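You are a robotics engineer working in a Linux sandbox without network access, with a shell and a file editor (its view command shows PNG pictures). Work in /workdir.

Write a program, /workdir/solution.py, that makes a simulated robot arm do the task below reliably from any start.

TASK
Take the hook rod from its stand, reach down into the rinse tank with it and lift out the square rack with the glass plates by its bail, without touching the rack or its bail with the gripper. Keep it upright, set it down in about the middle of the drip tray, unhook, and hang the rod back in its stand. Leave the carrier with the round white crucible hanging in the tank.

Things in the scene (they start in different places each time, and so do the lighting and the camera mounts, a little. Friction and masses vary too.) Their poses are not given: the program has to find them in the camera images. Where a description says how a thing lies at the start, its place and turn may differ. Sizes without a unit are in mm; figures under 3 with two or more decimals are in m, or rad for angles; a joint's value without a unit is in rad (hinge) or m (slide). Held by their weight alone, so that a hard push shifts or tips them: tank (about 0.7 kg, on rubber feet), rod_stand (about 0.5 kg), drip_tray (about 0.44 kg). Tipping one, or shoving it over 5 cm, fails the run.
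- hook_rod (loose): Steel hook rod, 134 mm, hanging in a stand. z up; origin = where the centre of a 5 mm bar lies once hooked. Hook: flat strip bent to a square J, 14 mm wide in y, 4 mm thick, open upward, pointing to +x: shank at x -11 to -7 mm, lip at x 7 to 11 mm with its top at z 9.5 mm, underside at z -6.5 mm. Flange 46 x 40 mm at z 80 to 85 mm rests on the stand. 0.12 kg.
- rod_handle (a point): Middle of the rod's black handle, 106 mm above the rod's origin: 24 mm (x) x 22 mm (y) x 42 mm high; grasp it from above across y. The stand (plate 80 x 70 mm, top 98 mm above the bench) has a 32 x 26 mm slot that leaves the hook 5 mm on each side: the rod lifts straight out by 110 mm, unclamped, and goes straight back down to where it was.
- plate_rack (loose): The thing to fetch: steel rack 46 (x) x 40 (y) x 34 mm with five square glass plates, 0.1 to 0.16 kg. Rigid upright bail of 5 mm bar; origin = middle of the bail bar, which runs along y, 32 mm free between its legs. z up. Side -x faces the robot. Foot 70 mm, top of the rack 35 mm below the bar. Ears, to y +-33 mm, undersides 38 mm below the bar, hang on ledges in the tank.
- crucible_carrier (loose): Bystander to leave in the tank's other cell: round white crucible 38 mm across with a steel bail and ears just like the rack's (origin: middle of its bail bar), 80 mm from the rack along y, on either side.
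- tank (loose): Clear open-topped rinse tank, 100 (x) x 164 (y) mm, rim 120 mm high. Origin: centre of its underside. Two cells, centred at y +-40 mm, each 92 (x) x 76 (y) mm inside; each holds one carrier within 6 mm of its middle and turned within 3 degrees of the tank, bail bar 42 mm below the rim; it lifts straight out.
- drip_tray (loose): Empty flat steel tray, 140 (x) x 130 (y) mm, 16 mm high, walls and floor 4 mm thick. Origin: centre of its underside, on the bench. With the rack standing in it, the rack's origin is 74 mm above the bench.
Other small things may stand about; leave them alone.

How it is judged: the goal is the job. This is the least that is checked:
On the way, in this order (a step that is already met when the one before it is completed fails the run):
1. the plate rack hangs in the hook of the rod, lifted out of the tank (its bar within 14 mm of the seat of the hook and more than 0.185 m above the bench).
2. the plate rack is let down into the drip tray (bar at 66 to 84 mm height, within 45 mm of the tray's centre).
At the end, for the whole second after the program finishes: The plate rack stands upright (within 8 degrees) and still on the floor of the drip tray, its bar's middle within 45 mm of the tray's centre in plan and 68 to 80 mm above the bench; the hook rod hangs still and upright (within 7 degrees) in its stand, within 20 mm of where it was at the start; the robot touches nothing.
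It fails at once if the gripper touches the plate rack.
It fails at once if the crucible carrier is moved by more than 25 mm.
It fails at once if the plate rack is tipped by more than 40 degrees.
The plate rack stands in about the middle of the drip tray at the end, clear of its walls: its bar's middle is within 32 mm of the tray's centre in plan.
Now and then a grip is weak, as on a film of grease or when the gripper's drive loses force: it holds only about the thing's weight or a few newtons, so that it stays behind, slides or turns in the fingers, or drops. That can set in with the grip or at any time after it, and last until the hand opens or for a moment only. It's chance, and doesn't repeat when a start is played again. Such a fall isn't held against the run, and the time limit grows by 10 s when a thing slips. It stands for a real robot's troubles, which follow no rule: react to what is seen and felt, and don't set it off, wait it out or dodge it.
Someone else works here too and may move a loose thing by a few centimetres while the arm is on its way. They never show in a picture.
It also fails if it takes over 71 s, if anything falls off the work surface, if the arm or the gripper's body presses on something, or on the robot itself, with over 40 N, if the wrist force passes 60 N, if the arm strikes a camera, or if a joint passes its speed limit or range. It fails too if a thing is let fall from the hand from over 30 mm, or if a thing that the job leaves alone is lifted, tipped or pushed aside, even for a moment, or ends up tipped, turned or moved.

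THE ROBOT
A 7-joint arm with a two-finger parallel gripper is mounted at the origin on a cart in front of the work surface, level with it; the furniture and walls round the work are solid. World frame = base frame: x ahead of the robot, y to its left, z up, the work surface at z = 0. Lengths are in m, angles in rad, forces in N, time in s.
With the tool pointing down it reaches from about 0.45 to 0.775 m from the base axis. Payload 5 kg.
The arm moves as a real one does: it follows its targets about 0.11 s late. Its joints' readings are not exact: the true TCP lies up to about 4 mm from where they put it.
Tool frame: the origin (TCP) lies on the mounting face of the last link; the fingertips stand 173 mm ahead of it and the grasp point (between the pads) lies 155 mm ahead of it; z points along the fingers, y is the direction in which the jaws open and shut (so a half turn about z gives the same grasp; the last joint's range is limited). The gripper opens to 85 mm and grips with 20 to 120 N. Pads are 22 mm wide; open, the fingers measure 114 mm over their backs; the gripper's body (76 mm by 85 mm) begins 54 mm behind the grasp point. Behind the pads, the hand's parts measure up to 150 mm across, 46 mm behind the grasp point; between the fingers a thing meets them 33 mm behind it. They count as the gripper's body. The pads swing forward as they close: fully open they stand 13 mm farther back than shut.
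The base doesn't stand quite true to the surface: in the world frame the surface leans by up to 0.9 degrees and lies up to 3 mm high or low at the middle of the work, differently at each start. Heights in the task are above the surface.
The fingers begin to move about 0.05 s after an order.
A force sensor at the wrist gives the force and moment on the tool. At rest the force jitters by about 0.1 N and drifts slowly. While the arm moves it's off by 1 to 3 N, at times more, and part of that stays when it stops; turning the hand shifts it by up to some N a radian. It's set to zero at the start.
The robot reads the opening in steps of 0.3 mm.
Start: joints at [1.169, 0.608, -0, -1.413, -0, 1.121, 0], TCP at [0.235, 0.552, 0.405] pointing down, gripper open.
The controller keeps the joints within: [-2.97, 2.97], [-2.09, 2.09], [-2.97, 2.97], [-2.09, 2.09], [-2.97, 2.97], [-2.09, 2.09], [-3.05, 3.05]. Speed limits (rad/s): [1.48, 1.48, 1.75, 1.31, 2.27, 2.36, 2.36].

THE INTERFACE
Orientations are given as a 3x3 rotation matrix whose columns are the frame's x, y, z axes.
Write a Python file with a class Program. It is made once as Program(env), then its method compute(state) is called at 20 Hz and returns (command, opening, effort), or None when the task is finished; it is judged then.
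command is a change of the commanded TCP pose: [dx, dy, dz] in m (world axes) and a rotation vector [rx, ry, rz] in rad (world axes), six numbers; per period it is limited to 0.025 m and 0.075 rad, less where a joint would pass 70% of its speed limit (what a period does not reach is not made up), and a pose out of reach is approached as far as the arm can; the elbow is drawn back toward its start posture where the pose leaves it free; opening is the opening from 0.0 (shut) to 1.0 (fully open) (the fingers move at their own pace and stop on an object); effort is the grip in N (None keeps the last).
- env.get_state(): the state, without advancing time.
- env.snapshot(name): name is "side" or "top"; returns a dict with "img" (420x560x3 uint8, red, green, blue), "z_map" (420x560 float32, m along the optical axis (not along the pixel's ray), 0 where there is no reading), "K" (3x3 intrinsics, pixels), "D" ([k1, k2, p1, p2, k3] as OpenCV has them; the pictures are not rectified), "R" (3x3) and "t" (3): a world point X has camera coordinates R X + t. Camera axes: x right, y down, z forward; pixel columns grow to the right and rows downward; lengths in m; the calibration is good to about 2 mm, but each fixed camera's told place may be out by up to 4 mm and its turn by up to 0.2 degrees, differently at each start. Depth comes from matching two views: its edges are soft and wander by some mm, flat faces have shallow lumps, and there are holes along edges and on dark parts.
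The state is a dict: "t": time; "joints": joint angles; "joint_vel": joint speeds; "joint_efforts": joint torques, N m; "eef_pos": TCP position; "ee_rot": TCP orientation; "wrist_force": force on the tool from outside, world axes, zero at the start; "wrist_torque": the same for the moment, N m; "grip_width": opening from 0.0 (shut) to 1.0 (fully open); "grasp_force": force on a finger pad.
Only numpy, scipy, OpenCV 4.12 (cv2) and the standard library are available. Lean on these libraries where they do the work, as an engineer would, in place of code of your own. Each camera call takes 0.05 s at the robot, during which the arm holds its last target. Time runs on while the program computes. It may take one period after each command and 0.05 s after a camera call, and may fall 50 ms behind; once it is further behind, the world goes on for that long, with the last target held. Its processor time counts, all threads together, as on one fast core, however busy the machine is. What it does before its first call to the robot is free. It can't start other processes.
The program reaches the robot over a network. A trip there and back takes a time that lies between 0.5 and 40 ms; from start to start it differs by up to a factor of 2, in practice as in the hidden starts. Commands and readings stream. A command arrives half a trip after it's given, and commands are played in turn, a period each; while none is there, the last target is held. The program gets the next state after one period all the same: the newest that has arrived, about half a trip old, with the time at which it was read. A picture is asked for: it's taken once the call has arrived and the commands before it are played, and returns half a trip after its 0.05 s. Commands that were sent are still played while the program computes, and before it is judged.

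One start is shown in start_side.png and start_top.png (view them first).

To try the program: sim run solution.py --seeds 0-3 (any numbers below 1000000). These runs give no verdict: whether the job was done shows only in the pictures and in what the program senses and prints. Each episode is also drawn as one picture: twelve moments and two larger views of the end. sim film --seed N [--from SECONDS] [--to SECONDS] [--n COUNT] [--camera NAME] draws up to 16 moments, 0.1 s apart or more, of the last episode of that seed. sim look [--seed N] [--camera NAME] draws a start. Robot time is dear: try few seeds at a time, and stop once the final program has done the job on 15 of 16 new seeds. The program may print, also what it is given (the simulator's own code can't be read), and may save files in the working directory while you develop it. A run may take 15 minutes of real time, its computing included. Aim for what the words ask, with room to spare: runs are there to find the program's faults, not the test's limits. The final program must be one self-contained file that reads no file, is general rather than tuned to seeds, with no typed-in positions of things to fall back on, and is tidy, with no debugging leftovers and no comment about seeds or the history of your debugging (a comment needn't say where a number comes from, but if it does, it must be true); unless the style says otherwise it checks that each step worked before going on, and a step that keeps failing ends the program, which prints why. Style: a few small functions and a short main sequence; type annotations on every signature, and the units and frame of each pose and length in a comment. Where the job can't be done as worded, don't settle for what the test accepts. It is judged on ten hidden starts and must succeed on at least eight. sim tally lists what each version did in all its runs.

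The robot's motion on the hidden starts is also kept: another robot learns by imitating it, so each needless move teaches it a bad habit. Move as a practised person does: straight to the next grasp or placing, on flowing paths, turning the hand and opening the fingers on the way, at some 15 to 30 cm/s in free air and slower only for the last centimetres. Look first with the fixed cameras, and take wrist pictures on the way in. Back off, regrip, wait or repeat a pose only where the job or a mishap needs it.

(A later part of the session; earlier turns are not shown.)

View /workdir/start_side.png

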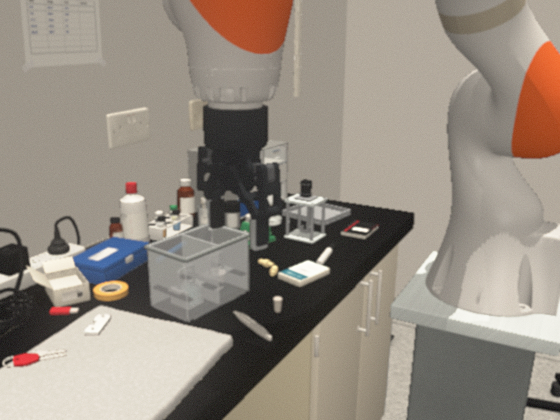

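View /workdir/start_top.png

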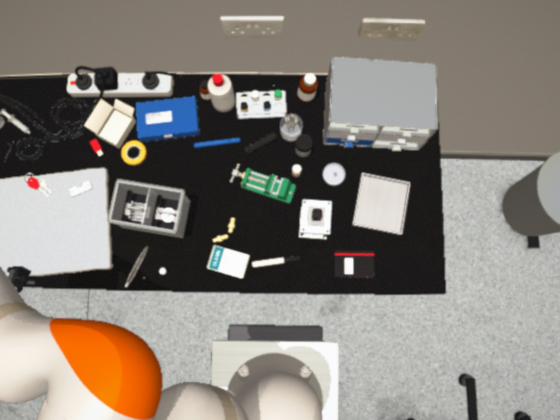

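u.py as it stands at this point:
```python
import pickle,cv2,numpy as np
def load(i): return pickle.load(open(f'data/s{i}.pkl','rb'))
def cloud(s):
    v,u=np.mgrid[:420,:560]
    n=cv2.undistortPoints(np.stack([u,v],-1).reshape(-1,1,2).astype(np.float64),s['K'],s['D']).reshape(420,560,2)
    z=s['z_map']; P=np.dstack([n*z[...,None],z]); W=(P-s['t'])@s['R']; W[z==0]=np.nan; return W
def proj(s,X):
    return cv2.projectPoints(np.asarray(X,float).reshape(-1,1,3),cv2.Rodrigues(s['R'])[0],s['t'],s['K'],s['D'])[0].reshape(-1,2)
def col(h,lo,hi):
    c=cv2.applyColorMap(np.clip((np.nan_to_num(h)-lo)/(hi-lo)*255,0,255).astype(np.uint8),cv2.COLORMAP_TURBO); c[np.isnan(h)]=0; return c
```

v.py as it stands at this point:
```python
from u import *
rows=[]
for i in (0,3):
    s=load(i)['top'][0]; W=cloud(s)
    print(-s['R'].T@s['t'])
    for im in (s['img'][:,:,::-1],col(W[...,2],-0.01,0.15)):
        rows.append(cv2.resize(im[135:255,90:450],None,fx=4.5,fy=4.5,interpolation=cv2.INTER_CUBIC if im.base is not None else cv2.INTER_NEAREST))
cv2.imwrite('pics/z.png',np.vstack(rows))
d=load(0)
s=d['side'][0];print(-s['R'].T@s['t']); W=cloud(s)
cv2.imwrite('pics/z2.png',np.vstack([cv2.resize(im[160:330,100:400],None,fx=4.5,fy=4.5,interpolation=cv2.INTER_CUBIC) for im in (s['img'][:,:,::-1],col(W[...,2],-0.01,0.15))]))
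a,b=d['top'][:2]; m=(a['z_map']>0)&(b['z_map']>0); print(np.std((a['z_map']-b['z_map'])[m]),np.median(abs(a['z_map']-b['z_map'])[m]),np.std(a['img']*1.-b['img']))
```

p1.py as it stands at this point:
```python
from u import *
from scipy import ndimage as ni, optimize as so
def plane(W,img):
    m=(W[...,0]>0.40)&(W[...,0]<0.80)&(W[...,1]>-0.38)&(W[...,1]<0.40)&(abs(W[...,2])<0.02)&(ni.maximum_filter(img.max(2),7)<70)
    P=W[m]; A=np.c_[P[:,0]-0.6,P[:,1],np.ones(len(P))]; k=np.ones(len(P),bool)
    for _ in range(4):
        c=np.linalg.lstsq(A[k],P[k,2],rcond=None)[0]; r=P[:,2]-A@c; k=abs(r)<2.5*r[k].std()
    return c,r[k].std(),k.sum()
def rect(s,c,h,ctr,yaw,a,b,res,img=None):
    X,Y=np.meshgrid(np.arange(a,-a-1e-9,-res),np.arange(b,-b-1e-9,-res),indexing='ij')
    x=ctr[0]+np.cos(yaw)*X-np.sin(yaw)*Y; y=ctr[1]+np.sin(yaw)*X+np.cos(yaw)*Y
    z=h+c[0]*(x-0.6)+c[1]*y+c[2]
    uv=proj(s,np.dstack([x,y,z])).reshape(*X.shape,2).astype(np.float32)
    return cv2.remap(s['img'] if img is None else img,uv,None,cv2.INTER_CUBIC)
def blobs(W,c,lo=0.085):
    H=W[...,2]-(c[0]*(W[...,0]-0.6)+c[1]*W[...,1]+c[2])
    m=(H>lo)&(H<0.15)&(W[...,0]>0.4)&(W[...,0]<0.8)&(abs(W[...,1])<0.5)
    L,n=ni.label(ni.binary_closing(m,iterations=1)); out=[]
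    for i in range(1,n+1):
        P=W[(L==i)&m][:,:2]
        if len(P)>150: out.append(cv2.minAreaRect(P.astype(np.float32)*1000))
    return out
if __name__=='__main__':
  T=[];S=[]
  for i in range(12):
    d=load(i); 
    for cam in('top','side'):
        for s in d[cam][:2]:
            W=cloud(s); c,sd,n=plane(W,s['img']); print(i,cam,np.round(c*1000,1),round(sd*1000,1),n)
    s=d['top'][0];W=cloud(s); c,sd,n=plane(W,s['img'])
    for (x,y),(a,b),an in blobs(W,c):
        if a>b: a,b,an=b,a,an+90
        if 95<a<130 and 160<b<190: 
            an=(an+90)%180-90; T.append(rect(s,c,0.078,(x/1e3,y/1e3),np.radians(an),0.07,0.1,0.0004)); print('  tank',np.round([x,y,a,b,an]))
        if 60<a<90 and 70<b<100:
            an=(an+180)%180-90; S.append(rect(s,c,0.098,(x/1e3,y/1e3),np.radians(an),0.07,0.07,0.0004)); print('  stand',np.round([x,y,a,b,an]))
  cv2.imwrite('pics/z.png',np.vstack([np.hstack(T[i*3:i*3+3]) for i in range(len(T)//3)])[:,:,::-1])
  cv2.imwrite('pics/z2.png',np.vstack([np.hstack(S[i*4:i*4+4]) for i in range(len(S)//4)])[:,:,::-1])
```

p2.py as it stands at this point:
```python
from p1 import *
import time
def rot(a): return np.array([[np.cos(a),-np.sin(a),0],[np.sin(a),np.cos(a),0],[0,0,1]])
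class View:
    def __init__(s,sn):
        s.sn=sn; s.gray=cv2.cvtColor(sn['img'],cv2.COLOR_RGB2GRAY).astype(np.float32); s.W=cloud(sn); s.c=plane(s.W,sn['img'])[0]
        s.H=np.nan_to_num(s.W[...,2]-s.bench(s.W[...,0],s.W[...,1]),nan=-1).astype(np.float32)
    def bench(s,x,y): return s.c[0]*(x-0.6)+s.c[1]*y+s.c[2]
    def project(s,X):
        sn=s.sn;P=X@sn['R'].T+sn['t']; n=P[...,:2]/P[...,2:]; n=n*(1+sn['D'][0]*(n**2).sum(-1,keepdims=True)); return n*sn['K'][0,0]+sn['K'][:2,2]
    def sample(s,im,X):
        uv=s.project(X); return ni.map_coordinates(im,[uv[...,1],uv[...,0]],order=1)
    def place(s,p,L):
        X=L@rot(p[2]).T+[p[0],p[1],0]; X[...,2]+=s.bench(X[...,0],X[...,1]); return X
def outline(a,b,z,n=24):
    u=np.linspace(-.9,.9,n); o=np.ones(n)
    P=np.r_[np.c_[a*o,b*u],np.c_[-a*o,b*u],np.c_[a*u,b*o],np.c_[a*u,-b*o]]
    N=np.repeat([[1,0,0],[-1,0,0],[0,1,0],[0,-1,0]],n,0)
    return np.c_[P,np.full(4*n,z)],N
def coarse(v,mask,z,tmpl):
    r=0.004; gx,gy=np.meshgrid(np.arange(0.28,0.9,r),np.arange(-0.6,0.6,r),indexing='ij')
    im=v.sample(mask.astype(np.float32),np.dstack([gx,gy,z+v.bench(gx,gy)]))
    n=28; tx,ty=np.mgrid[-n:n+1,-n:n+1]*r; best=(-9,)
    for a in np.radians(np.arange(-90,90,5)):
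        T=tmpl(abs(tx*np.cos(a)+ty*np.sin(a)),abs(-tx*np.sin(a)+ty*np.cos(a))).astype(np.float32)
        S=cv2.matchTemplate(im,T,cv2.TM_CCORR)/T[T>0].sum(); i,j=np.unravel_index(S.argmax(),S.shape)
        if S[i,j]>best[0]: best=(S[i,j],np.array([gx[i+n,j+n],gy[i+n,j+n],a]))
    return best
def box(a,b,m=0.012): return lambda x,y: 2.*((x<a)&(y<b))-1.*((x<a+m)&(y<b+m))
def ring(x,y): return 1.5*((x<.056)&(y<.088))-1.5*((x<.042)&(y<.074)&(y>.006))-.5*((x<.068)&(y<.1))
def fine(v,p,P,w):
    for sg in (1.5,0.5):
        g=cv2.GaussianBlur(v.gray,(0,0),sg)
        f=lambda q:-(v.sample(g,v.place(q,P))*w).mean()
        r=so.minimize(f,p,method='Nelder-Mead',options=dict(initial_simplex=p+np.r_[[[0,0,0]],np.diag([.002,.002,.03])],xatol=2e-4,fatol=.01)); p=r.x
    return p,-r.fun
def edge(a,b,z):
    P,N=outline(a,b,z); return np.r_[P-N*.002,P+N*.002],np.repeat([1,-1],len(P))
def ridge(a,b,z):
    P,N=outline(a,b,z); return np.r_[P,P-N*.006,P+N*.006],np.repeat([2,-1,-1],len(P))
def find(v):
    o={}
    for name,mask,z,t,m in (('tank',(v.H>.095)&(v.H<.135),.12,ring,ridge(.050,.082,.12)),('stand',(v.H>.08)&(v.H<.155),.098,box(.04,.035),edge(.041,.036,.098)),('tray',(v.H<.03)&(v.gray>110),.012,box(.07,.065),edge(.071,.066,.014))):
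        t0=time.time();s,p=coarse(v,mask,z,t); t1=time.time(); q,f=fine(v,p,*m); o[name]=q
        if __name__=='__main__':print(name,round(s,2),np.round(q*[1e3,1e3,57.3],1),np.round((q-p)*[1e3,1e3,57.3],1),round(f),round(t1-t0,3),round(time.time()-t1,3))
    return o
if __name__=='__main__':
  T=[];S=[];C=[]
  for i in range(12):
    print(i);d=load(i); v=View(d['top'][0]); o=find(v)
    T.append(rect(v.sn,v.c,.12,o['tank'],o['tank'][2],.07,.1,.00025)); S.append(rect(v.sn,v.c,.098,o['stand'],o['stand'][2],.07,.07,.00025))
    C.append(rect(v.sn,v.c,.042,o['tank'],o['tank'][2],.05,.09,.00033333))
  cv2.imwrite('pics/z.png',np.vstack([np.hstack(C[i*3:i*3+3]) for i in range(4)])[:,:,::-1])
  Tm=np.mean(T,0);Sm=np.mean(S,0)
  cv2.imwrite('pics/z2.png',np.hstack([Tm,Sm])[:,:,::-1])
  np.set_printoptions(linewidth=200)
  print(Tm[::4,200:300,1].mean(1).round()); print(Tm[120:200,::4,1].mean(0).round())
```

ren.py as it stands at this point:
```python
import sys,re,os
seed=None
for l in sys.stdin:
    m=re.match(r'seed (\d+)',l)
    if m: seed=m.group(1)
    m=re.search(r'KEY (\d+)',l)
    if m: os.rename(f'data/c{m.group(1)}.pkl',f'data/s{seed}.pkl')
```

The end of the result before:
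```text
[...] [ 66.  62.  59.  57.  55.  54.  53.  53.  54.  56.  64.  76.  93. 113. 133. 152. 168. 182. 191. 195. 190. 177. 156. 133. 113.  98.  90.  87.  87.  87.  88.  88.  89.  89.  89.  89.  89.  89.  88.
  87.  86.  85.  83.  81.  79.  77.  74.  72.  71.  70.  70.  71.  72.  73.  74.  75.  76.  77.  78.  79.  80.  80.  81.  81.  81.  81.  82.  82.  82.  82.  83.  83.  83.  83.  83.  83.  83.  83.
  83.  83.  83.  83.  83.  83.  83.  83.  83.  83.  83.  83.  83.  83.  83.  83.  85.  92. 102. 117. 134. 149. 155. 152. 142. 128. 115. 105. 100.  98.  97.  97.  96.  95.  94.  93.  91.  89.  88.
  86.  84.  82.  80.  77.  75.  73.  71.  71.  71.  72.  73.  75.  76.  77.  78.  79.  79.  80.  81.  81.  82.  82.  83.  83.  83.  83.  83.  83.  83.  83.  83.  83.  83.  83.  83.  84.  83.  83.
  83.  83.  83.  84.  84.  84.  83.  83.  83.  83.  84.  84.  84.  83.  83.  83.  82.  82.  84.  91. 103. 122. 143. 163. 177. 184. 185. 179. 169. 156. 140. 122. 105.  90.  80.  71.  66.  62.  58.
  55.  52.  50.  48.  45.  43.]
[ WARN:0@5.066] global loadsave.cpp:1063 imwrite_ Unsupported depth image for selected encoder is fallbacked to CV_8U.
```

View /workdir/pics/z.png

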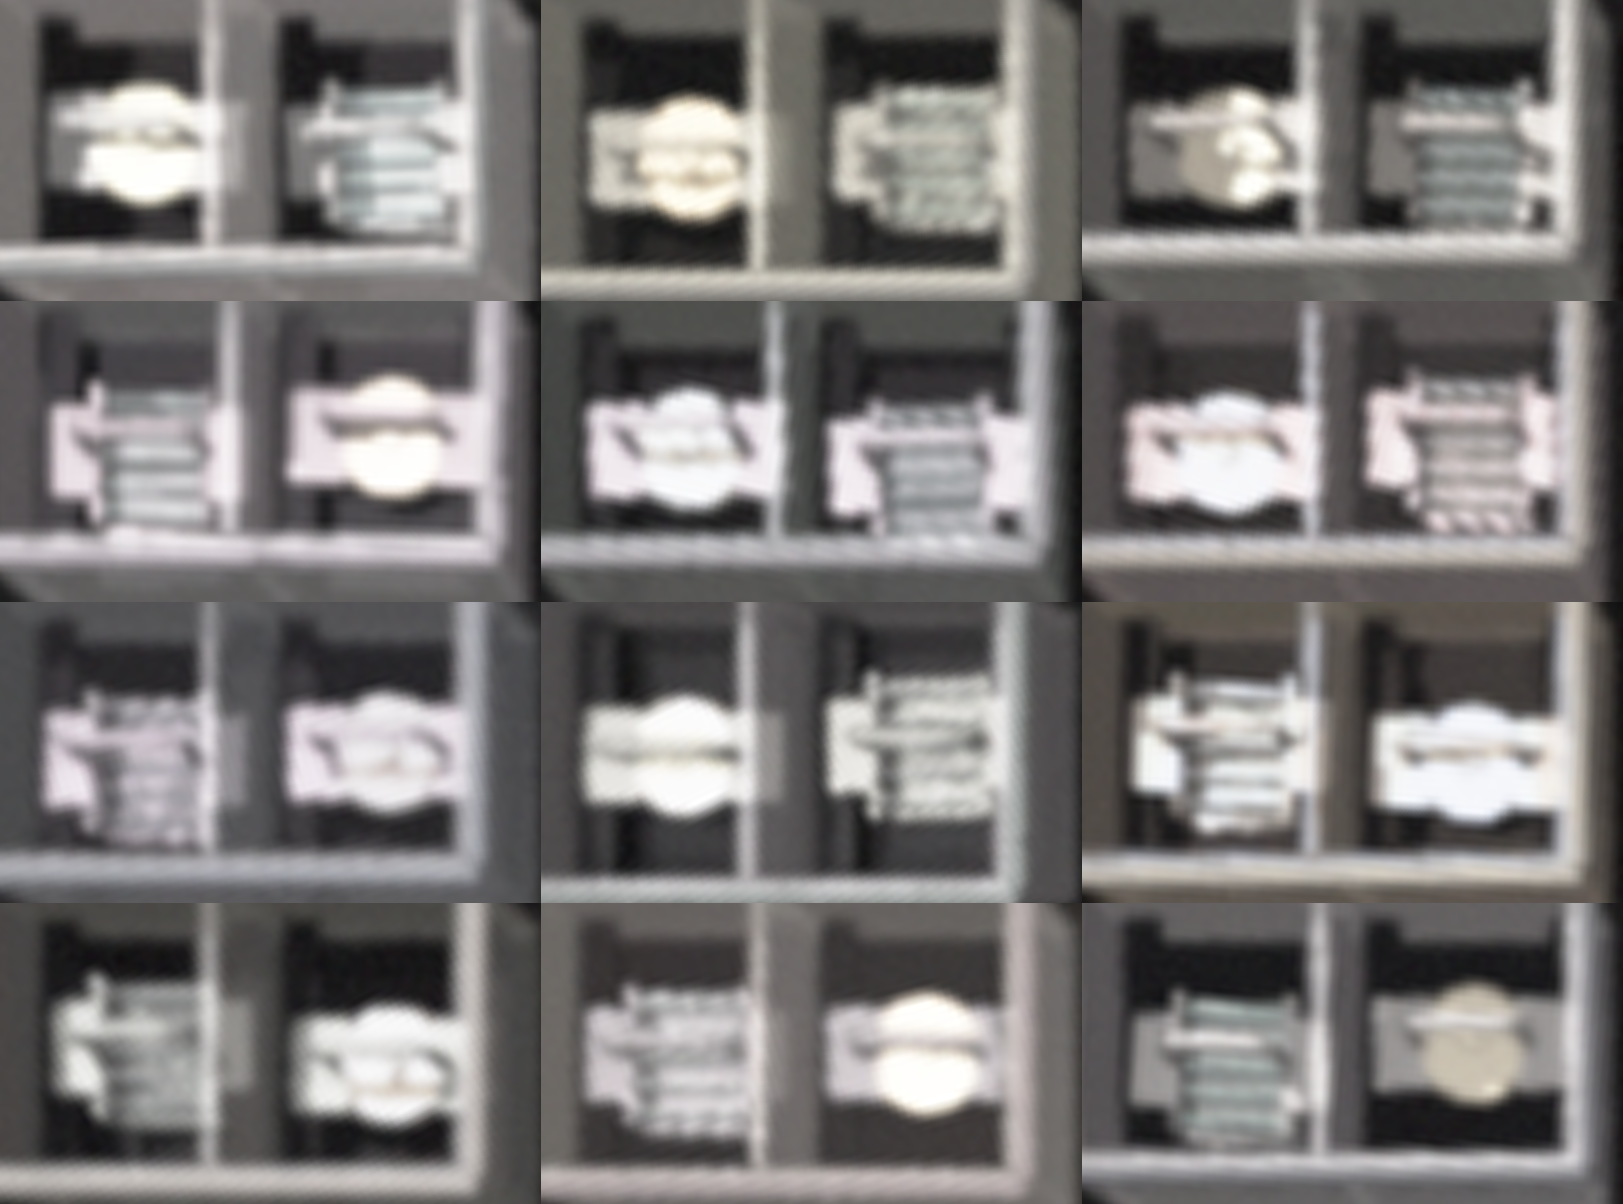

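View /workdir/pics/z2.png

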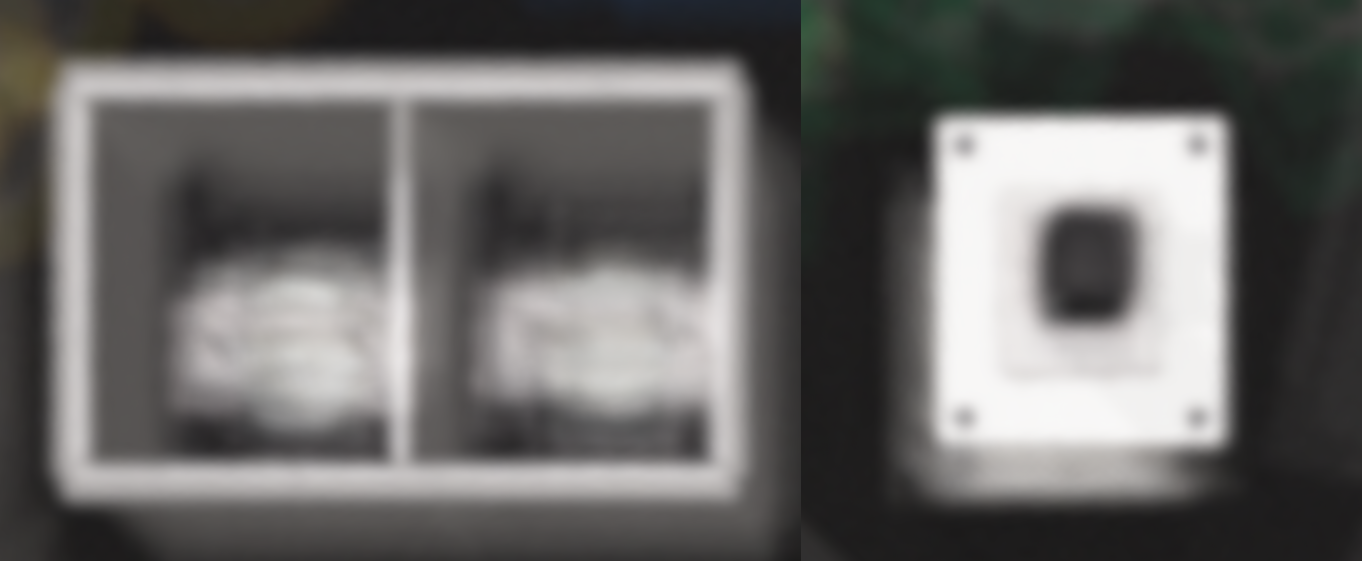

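```bash
cd /workdir; cat >> p2.py <<'E'
def carriers(v,tank):
    g=np.log(cv2.GaussianBlur(v.gray,(0,0),0.4)+20)
    u=np.linspace(-1,1,7); o=np.ones(7)
    P=np.r_[np.c_[.0155*o,.027+.004*u],np.c_[-.0155*o,.027+.004*u],np.c_[.011*u,.0335*o]]; N=np.repeat([[1,0,0],[-1,0,0],[0,1,0]],7,0); P=np.c_[P,np.full(21,.042)]
    res=[]
    for cy in(.04,-.04):
        dx,dy=np.meshgrid(np.arange(-8,8.1,.5)*1e-3,np.arange(-5,5.1,.5)*1e-3); D=np.c_[dx.ravel(),dy.ravel()+cy,0*dx.ravel()]
        S=(v.sample(g,v.place(tank,D[:,None]+P-N*.002))-v.sample(g,v.place(tank,D[:,None]+P+N*.002))).mean(1); d=D[S.argmax()]
        C=np.array([[x,y,.042] for x in(.019,.021,-.020) for y in(.014,.016,.018)])
        corner=v.sample(g,v.place(tank,d+C)).mean()
        M=np.array([[x,y,.042] for x in np.linspace(-.012,.012,7) for y in np.linspace(-.008,.012,7)])
        rgb=[v.sample(v.sn['img'][...,k].astype(float),v.place(tank,d+M)).mean() for k in range(3)]
        res.append((d,corner-np.log(np.mean(rgb)+20),np.log(rgb[0]/rgb[2]),S.max()))
    return res
E
python3 - <<'E'
from p2 import *
for i in range(12):
  for k in range(2):
    v=View(load(i)['top'][k]);o=find(v)
    print(i,[ (np.round(r[0][:2]*1e3,1).tolist(),np.round(r[1:],2).tolist()) for r in carriers(v,o['tank'])])
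E
python3 - <<'E'
import re
src=open('u.py').read()+open('p1.py').read().split("if __name__")[0].replace('from u import *','')
p=open('p2.py').read().replace('from p1 import *','')
a=p.index("if __name__=='__main__':\n  T"); b=p.index('def carriers')
src+=p[:a].replace("__name__=='__main__'","True")+p[b:]
src+='''
from scipy.spatial.transform import Rotation as Ro
class Program:
    def __init__(s,env): s.env=env; s.g=None; s.log=[]; s.snaps={}; s.op=1.
    def compute(s,st):
        s.st=st
        if s.g is None:
            s.cmd=np.r_[st['eef_pos'],np.arctan2(st['ee_rot'][1,0],st['ee_rot'][0,0])]; s.g=s.main()
        s.log.append((st,s.cmd.copy()))
        d=next(s.g,None)
        if d is None:
            k=int(abs(s.snaps['start']['top']['t'][0])*1e8); pickle.dump((s.log,s.snaps,s.o),open(f'data/c{k}.pkl','wb')); print('KEY',k); return None
        s.cmd=s.cmd+d
        return np.r_[d[:3],0,0,d[3]],s.op,60.
    def snap(s,n): s.snaps[n]={'side':s.env.snapshot('side'),'st':s.env.get_state(),'top':s.env.snapshot('top')}
    def wait(s,t):
        for _ in range(int(t*20)): yield np.zeros(4)
    def go(s,p,v):
        d=np.array(p)-s.cmd; n=int(max(np.linalg.norm(d[:3])/v,abs(d[3])/.7,.4)*20)+1
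        u=np.arange(n+1)/n; u=u**3*(10-15*u+6*u*u)
        for k in np.diff(u): yield d*k
    def main(s):
        s.snap('start'); v=View(s.snaps['start']['top']); o=s.o=find(v); c=carriers(v,o['tank']); d=max(c,key=lambda r:r[1])[0]
        o['rack']=np.r_[v.place(o['tank'],d)[:2],o['tank'][2]]
        def at(p,z,x=0): 
            X=v.place(p,np.array([x,0,z+.106+.155+.005])); return np.r_[X-[0,0,v.c[2]],p[2]]
        def stop(n):
            yield from s.wait(.3); s.snap(n)
        S,K,T=o['stand'],o['rack'],o['tray'].copy(); T[2]=K[2]; s.op=.7
        yield from s.go(at(S,.085),.2); yield from stop('over_stand')
        yield from s.go(at(S,.018),.08); yield from stop('at_handle')
        s.op=0; yield from s.wait(.7); yield from stop('gripped')
        yield from s.go(at(S,.15),.1); yield from stop('lifted')
        yield from s.go(at(K,.15,-.024),.2); yield from stop('over_tank')
        yield from s.go(at(K,.058,-.024),.06); yield from stop('in_tank')
        yield from s.go(at(K,.058,.002),.04); yield from stop('under')
        yield from s.go(at(K,.215,.0),.08); yield from stop('rack_up')
        yield from s.go(at(T,.215),.2); yield from stop('over_tray')
        yield from s.go(at(T,.054),.08); yield from stop('down')
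        yield from s.go(at(T,.054,-.026),.04)
        yield from s.go(at(T,.15,-.026),.1); yield from stop('unhooked')
        yield from s.go(at(S,.15),.2); yield from stop('back')
        yield from s.go(at(S,.019),.08); yield from stop('hung')
        s.op=.7; yield from s.wait(.6)
        yield from s.go(at(S,.1),.1); yield from stop('end')
        yield from s.go(at(K,.15),.2); yield from stop('away')
'''
open('proto.py','w').write(src)
E
sed -i "s#f'data/s{seed}.pkl'#f'data/{sys.argv[1]}{seed}.pkl'#; s/^for l in sys.stdin:/for l in sys.stdin:\n    print(l,end='')/" ren.py
sim run proto.py --seeds 0-3 | python3 ren.py r; ls pics
```

```text
0 [([3.0, 39.5], [-1.4, 0.04, 0.54]), ([-1.0, -39.5], [-0.35, -0.01, 0.48])]
0 [([3.0, 39.5], [-1.41, 0.04, 0.53]), ([0.0, -39.5], [-0.4, -0.01, 0.48])]
1 [([-2.5, 40.0], [-1.48, 0.09, 0.64]), ([-0.5, -40.5], [-0.25, 0.05, 0.63])]
1 [([-2.5, 40.0], [-1.49, 0.09, 0.63]), ([-0.5, -41.0], [-0.25, 0.05, 0.63])]
2 [([0.0, 40.5], [-1.49, 0.08, 0.59]), ([0.5, -39.0], [-0.37, 0.01, 0.54])]
2 [([0.0, 40.5], [-1.49, 0.09, 0.59]), ([0.5, -39.0], [-0.38, 0.01, 0.54])]
3 [([0.5, 40.0], [-0.16, -0.0, 0.59]), ([5.0, -40.0], [-1.05, 0.03, 0.57])]
3 [([0.5, 40.0], [-0.15, -0.0, 0.59]), ([5.0, -40.0], [-1.05, 0.03, 0.57])]
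4 [([0.5, 41.0], [-1.38, 0.0, 0.72]), ([-5.0, -38.5], [-0.18, -0.02, 0.69])]
4 [([0.5, 41.0], [-1.39, 0.0, 0.72]), ([-5.0, -38.5], [-0.17, -0.02, 0.7])]
5 [([-0.5, 41.5], [-1.22, 0.01, 0.68]), ([4.5, -38.5], [-0.25, 0.05, 0.67])]
5 [([-0.5, 41.5], [-1.22, 0.01, 0.68]), ([4.5, -38.0], [-0.24, 0.05, 0.67])]
6 [([-2.0, 42.0], [-0.26, -0.01, 0.55]), ([0.0, -39.0], [-1.26, 0.01, 0.6])]
6 [([-2.0, 42.0], [-0.27, -0.01, 0.55]), ([0.0, -39.0], [-1.27, 0.01, 0.6])]
7 [([-1.0, 42.0], [-1.44, 0.02, 0.62]), ([2.0, -38.5], [-0.18, 0.02, 0.69])]
7 [([-1.0, 42.0], [-1.43, 0.02, 0.63]), ([2.0, -38.5], [-0.18, 0.02, 0.69])]
8 [([2.5, 40.5], [-0.36, 0.02, 0.73]), ([-3.5, -40.0], [-1.32, -0.0, 0.75])]
8 [([2.5, 40.5], [-0.37, 0.02, 0.73]), ([-3.5, -40.0], [-1.33, -0.0, 0.75])]
9 [([1.5, 39.0], [-0.17, 0.01, 0.65]), ([-3.5, -41.5], [-1.44, 0.02, 0.62])]
9 [([2.0, 39.0], [-0.18, 0.0, 0.65]), ([-3.5, -41.5], [-1.47, 0.02, 0.61])]
10 [([-0.5, 42.0], [-0.22, 0.01, 0.52]), ([0.0, -39.0], [-1.13, 0.03, 0.54])]
10 [([-0.5, 42.0], [-0.22, 0.01, 0.52]), ([0.0, -39.0], [-1.13, 0.03, 0.54])]
11 [([-2.0, 40.0], [-0.35, -0.01, 0.62]), ([3.0, -41.0], [-1.42, 0.1, 0.64])]
11 [([-2.0, 40.0], [-0.35, -0.01, 0.61]), ([3.5, -41.0], [-1.43, 0.1, 0.64])]
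seed 0: ran (33.83 s, 0.12 s of it while the program computed)
  peaks (forces smoothed over 0.04 s; joint_speed as a share of its limit): {'wrist_N': 6.51, 'joint_speed': 0.46}
  printed:
    tank 0.56 [515.  317.2  -2.4] [ 3.   1.2 -2.4] 45 0.02 0.009
    stand 0.86 [ 465.7 -128.1  -14.2] [ 1.7 -0.1  0.8] 50 0.02 0.008
    tray 0.93 [ 476.4 -332.8  -17.8] [ 0.4 -0.8  2.2] 45 0.02 0.008
    KEY 1519215
seed 1: ran (30.84 s, 0.19 s of it while the program computed)
  peaks (forces smoothed over 0.04 s; joint_speed as a share of its limit): {'wrist_N': 7.71, 'joint_speed': 0.47}
  printed:
    tank 0.4 [484.3 241.6 -19.5] [4.3 1.6 0.5] 49 0.021 0.009
    stand 0.77 [437.6 -33.3 -22.3] [ 1.6 -1.3 -7.3] 52 0.022 0.01
    tray 0.95 [ 525.8 -231.5   34.8] [ 1.8  0.5 -0.2] 43 0.021 0.007
    KEY 611276
seed 2: ran (31.76 s, 0.11 s of it while the program computed)
  peaks (forces smoothed over 0.04 s; joint_speed as a share of its limit): {'wrist_N': 10.88, 'joint_speed': 0.49}; upsets: ['drip_tray was moved 19 mm at 19.3 s']
  printed:
    tank 0.49 [473.8 318.2  15.3] [5.8 2.2 0.2] 52 0.02 0.009
    stand 0.83 [456.6  79.8  -8.4] [ 0.6 -0.2 -8.4] 46 0.02 0.009
    tray 0.94 [ 468.3 -325.4  -12.7] [ 0.3 -1.4  2.3] 44 0.02 0.009
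    KEY 1899292
seed 3: ran (33.29 s, 0.12 s of it while the program computed)
  peaks (forces smoothed over 0.04 s; joint_speed as a share of its limit): {'wrist_N': 7.51, 'joint_speed': 0.63}; upsets: ['drip_tray was moved 25 mm at 3.1 s']
  printed:
    tank 0.52 [546.9 231.3   1.2] [ 2.9 -0.7  1.2] 51 0.022 0.01
    stand 0.91 [ 452.5 -116.8   -1.4] [ 0.5 -0.8 -1.4] 53 0.022 0.01
    tray 0.96 [ 556.7 -281.3   -1. ] [ 0.7 -1.3 -1. ] 46 0.022 0.008
    KEY 1262629
seed 0 drawn, picture: /workdir/pics/film_18_0.png
seed 1 drawn, picture: /workdir/pics/film_18_1.png
seed 2 drawn, picture: /workdir/pics/film_18_2.png
seed 3 drawn, picture: /workdir/pics/film_18_3.png
4 run
all_side.png
all_top.png
film_18_0.png
film_18_1.png
film_18_2.png
film_18_3.png
z.png
z2.png
```

View /workdir/pics/film_18_0.png

```bash
cd /workdir; cat > v.py <<'E'
from u import *
import sys
rows=[];top=[]
for i in range(4):
    log,sn,o=pickle.load(open(f'data/r{i}.pkl','rb'))
    r=[]
    for n in ('over_stand','gripped','lifted','over_tank','under','rack_up','over_tray','down','back','end'):
        s=sn[n]['side']; st=sn[n]['st']; u,v=proj(s,st['eef_pos']-[0,0,.2])[0].astype(int)
        im=cv2.copyMakeBorder(s['img'],100,100,100,100,0)[v+100-100:v+100+100,u+100-40:u+100+40]
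        r.append(cv2.resize(im,None,fx=2.4,fy=2.4,interpolation=cv2.INTER_CUBIC))
    rows.append(np.hstack(r))
    if i<2:
      top.append(np.hstack([sn[n]['top']['img'][100:300,60:480] for n in ('over_stand','over_tank','over_tray','away')]))
    for n in sn: 
        st=sn[n]['st']; c=[c for s,c in log if s['t']<=st['t']][-1]
        print(i,n,round(st['t'],1),np.round((st['eef_pos']-c[:3])*1e3,2),st['wrist_force'].round(2),st['wrist_torque'].round(2),round(st['grip_width']*85,1),round(st['grasp_force'],1))
cv2.imwrite('pics/z.png',np.vstack(rows)[:,:,::-1]);cv2.imwrite('pics/z2.png',np.vstack(top)[:,:,::-1])
E
python3 v.py
```

View /workdir/pics/z.png

View /workdir/pics/z2.png

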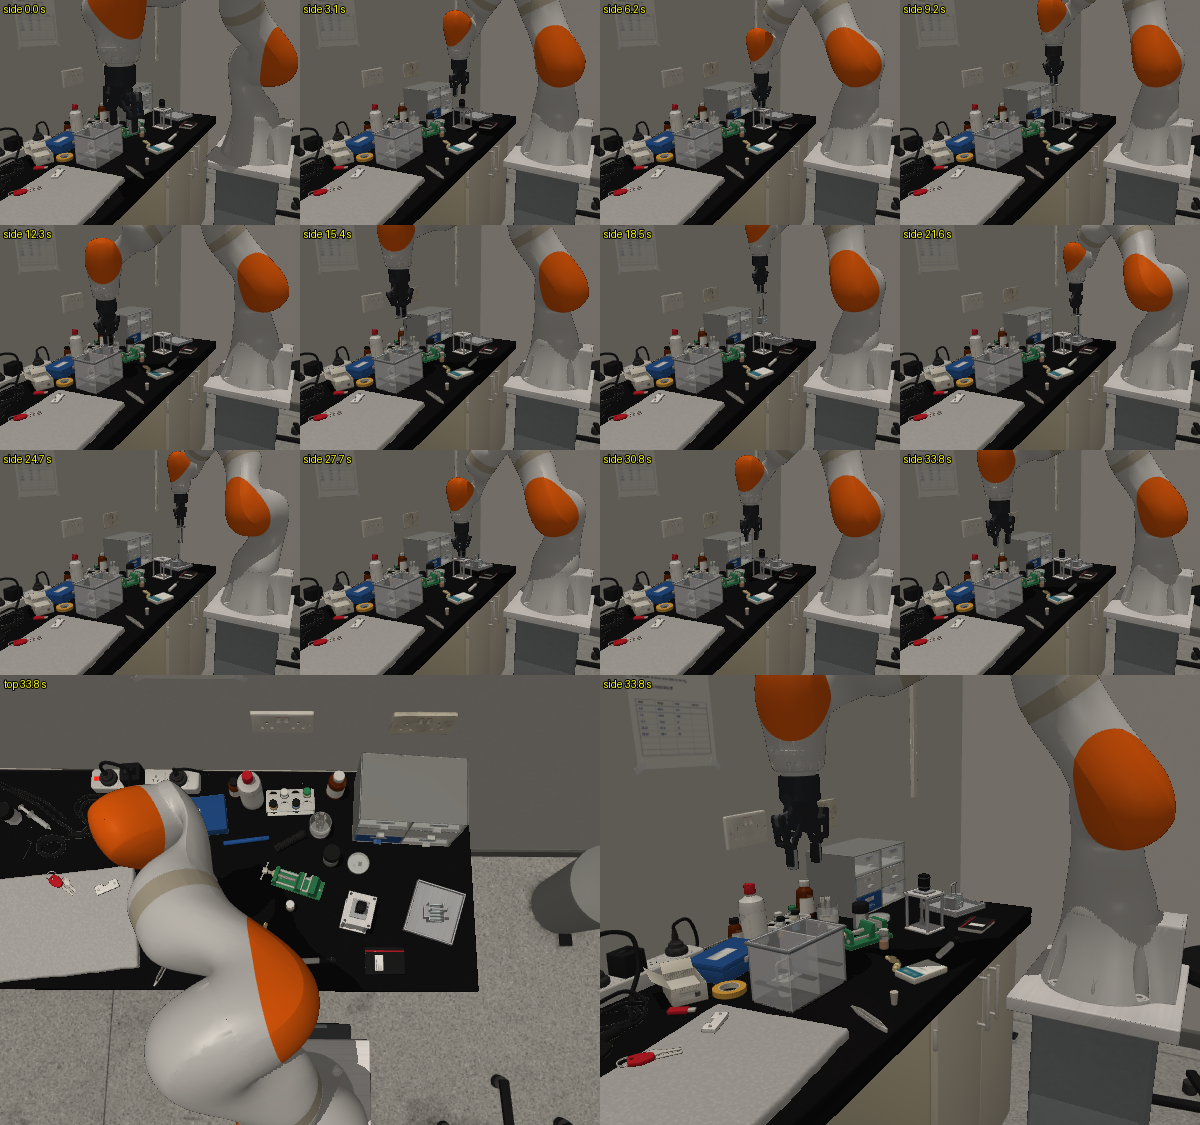

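```text
0 start 0.1 [-0.   -0.02 -0.02] [0.05 0.06 0.06] [ 0. -0.  0.] 84.9 0.0
0 over_stand 4.2 [-0.01 -0.   -0.02] [ 1.34 -1.55 -0.04] [-0.06 -0.05 -0.01] 59.4 0.0
0 at_handle 5.5 [ 0.   -0.01  0.  ] [ 1.37 -2.06 -0.01] [-0.07 -0.06 -0.03] 59.4 0.0
0 gripped 6.6 [ 0.07 -0.04  0.12] [ 1.02 -2.16  5.85] [ 0.03  0.05 -0.02] 21.4 58.4
0 lifted 8.4 [ 0.    0.01 -0.06] [ 1.57 -1.66 -1.27] [-0.05 -0.06 -0.02] 21.4 58.6
0 over_tank 10.9 [-0.01 -0.03 -0.08] [ 1.39 -1.62 -0.82] [-0.05 -0.06 -0.02] 21.4 58.6
0 in_tank 12.9 [-0.01 -0.03 -0.03] [ 1.59 -1.32 -1.27] [-0.04 -0.06 -0.03] 21.4 58.6
0 under 14.0 [-0.02 -0.03 -0.06] [ 1.48 -1.61 -1.15] [-0.05 -0.05 -0.02] 21.4 58.6
0 rack_up 16.4 [-0.01 -0.03 -0.12] [ 1.28 -1.27 -2.6 ] [-0.03 -0.06 -0.02] 21.4 59.4
0 over_tray 19.9 [-0.01  0.   -0.12] [ 1.57 -0.74 -2.62] [-0.04 -0.08 -0.01] 21.4 59.4
0 down 22.4 [-0.03 -0.01 -0.05] [ 1.56 -1.23 -1.08] [-0.05 -0.06 -0.01] 21.4 59.5
0 unhooked 24.5 [-0.01 -0.   -0.06] [ 1.56 -1.54 -1.13] [-0.05 -0.07 -0.02] 21.4 59.5
0 back 26.0 [-0.02  0.   -0.06] [ 1.48 -1.8  -1.01] [-0.06 -0.06 -0.02] 21.4 59.6
0 hung 28.1 [-0.01 -0.01 -0.03] [ 1.21 -1.81 -0.78] [-0.06 -0.05 -0.02] 21.4 59.6
0 end 29.9 [0.01 0.01 0.  ] [ 1.64 -1.59 -0.38] [-0.05 -0.06 -0.02] 59.4 0.0
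0 away 32.5 [ 0.   -0.02 -0.  ] [ 1.35 -1.52  0.29] [-0.05 -0.05 -0.02] 59.4 0.0
1 start 0.1 [0.02 0.   0.02] [0.19 0.01 0.09] [-0. -0. -0.] 84.9 0.0
1 over_stand 3.8 [0.01 0.01 0.01] [-1.83  0.76 -0.24] [ 0.   -0.01 -0.  ] 59.4 0.0
1 at_handle 5.0 [-0.   -0.    0.02] [-1.59  0.49  0.27] [ 0.01  0.01 -0.01] 59.4 0.0
1 gripped 6.2 [0.09 0.02 0.15] [-2.19  0.48  6.98] [-0.06  0.13 -0.02] 21.1 58.4
1 lifted 7.9 [-0.01 -0.01 -0.03] [-1.35  0.47 -1.11] [ 0.01  0.01 -0.02] 21.1 58.6
1 over_tank 9.6 [-0.01  0.   -0.02] [-1.64  0.48 -1.14] [ 0.01  0.02 -0.02] 21.1 58.6
1 in_tank 11.6 [-0.02  0.   -0.02] [-1.29  0.03 -1.03] [ 0.01  0.02 -0.02] 21.1 58.6
1 under 12.7 [-0.01 -0.03 -0.04] [-1.97  0.44 -0.78] [-0.01  0.01 -0.01] 21.1 58.6
1 rack_up 15.1 [-0.03  0.01 -0.06] [-1.59  0.45 -2.53] [ 0.01  0.02 -0.02] 21.1 59.4
1 over_tray 17.8 [-0.02  0.01 -0.12] [-1.75  0.33 -2.6 ] [ 0.01  0.02 -0.01] 21.1 59.5
1 down 20.2 [-0.01  0.01 -0.03] [-1.55  0.33 -1.32] [-0.02  0.   -0.02] 21.1 59.6
1 unhooked 22.4 [-0.02 -0.   -0.05] [-1.49  0.44 -1.16] [-0.   -0.   -0.01] 21.1 59.6
1 back 23.8 [-0.01 -0.   -0.03] [-1.46  0.63 -1.17] [-0.01 -0.   -0.02] 21.1 59.6
1 hung 25.9 [-0.   -0.01 -0.01] [-1.68  0.66 -1.26] [-0.    0.02 -0.02] 21.1 59.6
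1 end 27.7 [0.01 0.01 0.02] [-1.83  0.25 -0.24] [ 0.    0.   -0.01] 59.4 0.0
1 away 29.4 [ 0.01 -0.01 -0.01] [-1.61  0.49 -0.08] [0. 0. 0.] 59.4 0.0
2 start 0.1 [ 0.02 -0.02 -0.03] [-0.03 -0.33 -0.02] [ 0. -0.  0.] 84.9 0.0
2 over_stand 3.2 [ 0.03 -0.01  0.  ] [-0.46 -0.47 -0.19] [ 0.   -0.01 -0.01] 59.4 0.0
2 at_handle 4.5 [ 0.04 -0.04  0.01] [-0.08 -0.32  0.29] [-0.01 -0.   -0.01] 59.4 0.0
2 gripped 5.6 [0.13 0.03 0.2 ] [-1.05 -0.15 10.12] [0.18 0.23 0.01] 21.4 58.3
2 lifted 7.4 [ 0.02 -0.03 -0.04] [-0.84 -0.31 -1.25] [ 0.   -0.02  0.  ] 21.1 58.5
2 over_tank 8.8 [ 0.02 -0.04 -0.02] [-0.29 -0.55 -1.42] [ 0.01 -0.01 -0.02] 21.1 58.5
2 in_tank 10.8 [ 0.01 -0.01 -0.05] [-0.14 -0.57 -1.23] [ 0.01 -0.01 -0.01] 21.1 58.5
2 under 11.9 [ 0.01 -0.   -0.04] [-0.23 -0.53 -0.88] [ 0.   -0.02 -0.01] 21.1 58.5
2 rack_up 14.4 [ 0.02 -0.03 -0.1 ] [-0.28 -0.37 -2.45] [ 0.02 -0.01 -0.01] 21.1 59.1
2 over_tray 17.8 [ 0.02  0.01 -0.1 ] [-0.21 -0.14 -2.4 ] [ 0.02 -0.02 -0.01] 21.1 59.1
2 down 20.3 [-0.01 -0.02 -0.04] [-0.27 -0.22 -1.24] [-0.   -0.02 -0.01] 21.1 59.2
2 unhooked 22.4 [ 0.02  0.01 -0.04] [-0.23  0.11 -1.07] [ 0.01 -0.01  0.  ] 21.1 59.2
2 back 25.0 [ 0.02 -0.01 -0.  ] [-0.46 -0.77 -0.83] [ 0.01 -0.01 -0.  ] 21.1 59.3
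2 hung 27.0 [ 0.03 -0.04 -0.01] [-0.74 -0.67 -1.05] [ 0.01 -0.02 -0.  ] 21.1 59.3
2 end 28.9 [ 0.02 -0.02  0.  ] [-0.07 -0.28  0.05] [-0.01 -0.    0.  ] 59.4 0.0
2 away 30.4 [ 0.01 -0.   -0.02] [-0.12 -0.54 -0.23] [-0.   -0.01 -0.01] 59.4 0.0
3 start 0.1 [-0.01 -0.02  0.  ] [-0.07 -0.11 -0.2 ] [-0.01  0.   -0.  ] 84.9 0.0
3 over_stand 4.2 [-0.   -0.03  0.02] [-0.15 -0.2  -0.21] [-0.01  0.   -0.01] 59.4 0.0
3 at_handle 5.5 [ 0.03 -0.01  0.03] [ 0.18 -0.27 -0.26] [-0.01 -0.01 -0.  ] 59.4 0.0
3 gripped 6.6 [ 0.08 -0.04  0.12] [-0.42 -0.47  5.95] [0.09 0.15 0.  ] 21.4 58.4
3 lifted 8.3 [ 0.    0.04 -0.03] [ 0.12 -0.62 -1.76] [-0.02 -0.01 -0.01] 21.1 58.6
3 over_tank 10.8 [ 0.   -0.03 -0.04] [-0.12 -0.57 -1.45] [ 0.01  0.   -0.01] 21.1 58.6
3 in_tank 12.8 [-0.   -0.01 -0.03] [-0.08 -0.87 -1.33] [-0.02 -0.02 -0.01] 21.1 58.6
3 under 13.9 [-0.01 -0.01 -0.04] [-0.01 -0.43 -1.74] [-0.   -0.01 -0.01] 21.1 58.6
3 rack_up 16.3 [-0.01 -0.   -0.12] [ 0.34 -0.75 -2.82] [-0.01 -0.03 -0.01] 21.1 59.6
3 over_tray 19.5 [-0.   -0.   -0.11] [ 0.01 -0.51 -2.64] [-0.02 -0.02 -0.02] 21.1 59.6
3 down 22.0 [-0.   -0.   -0.04] [ 0.19 -0.53 -1.31] [-0.02 -0.01 -0.01] 21.1 59.7
3 unhooked 24.1 [-0.    0.   -0.03] [-0.12 -0.41 -1.52] [-0.01 -0.01  0.  ] 21.1 59.7
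3 back 25.5 [-0.   -0.04 -0.01] [ 0.2  -0.67 -1.23] [-0.01 -0.02 -0.02] 21.1 59.7
3 hung 27.6 [ 0.   -0.02 -0.01] [ 0.04 -0.77 -1.6 ] [-0.   -0.01 -0.01] 21.1 59.7
3 end 29.4 [-0.   -0.02  0.  ] [ 0.03 -0.29 -0.47] [-0.01  0.    0.  ] 59.4 0.0
3 away 31.9 [ 0.01 -0.03 -0.01] [ 0.06 -0.95 -0.34] [-0.01  0.   -0.01] 59.4 0.0
```

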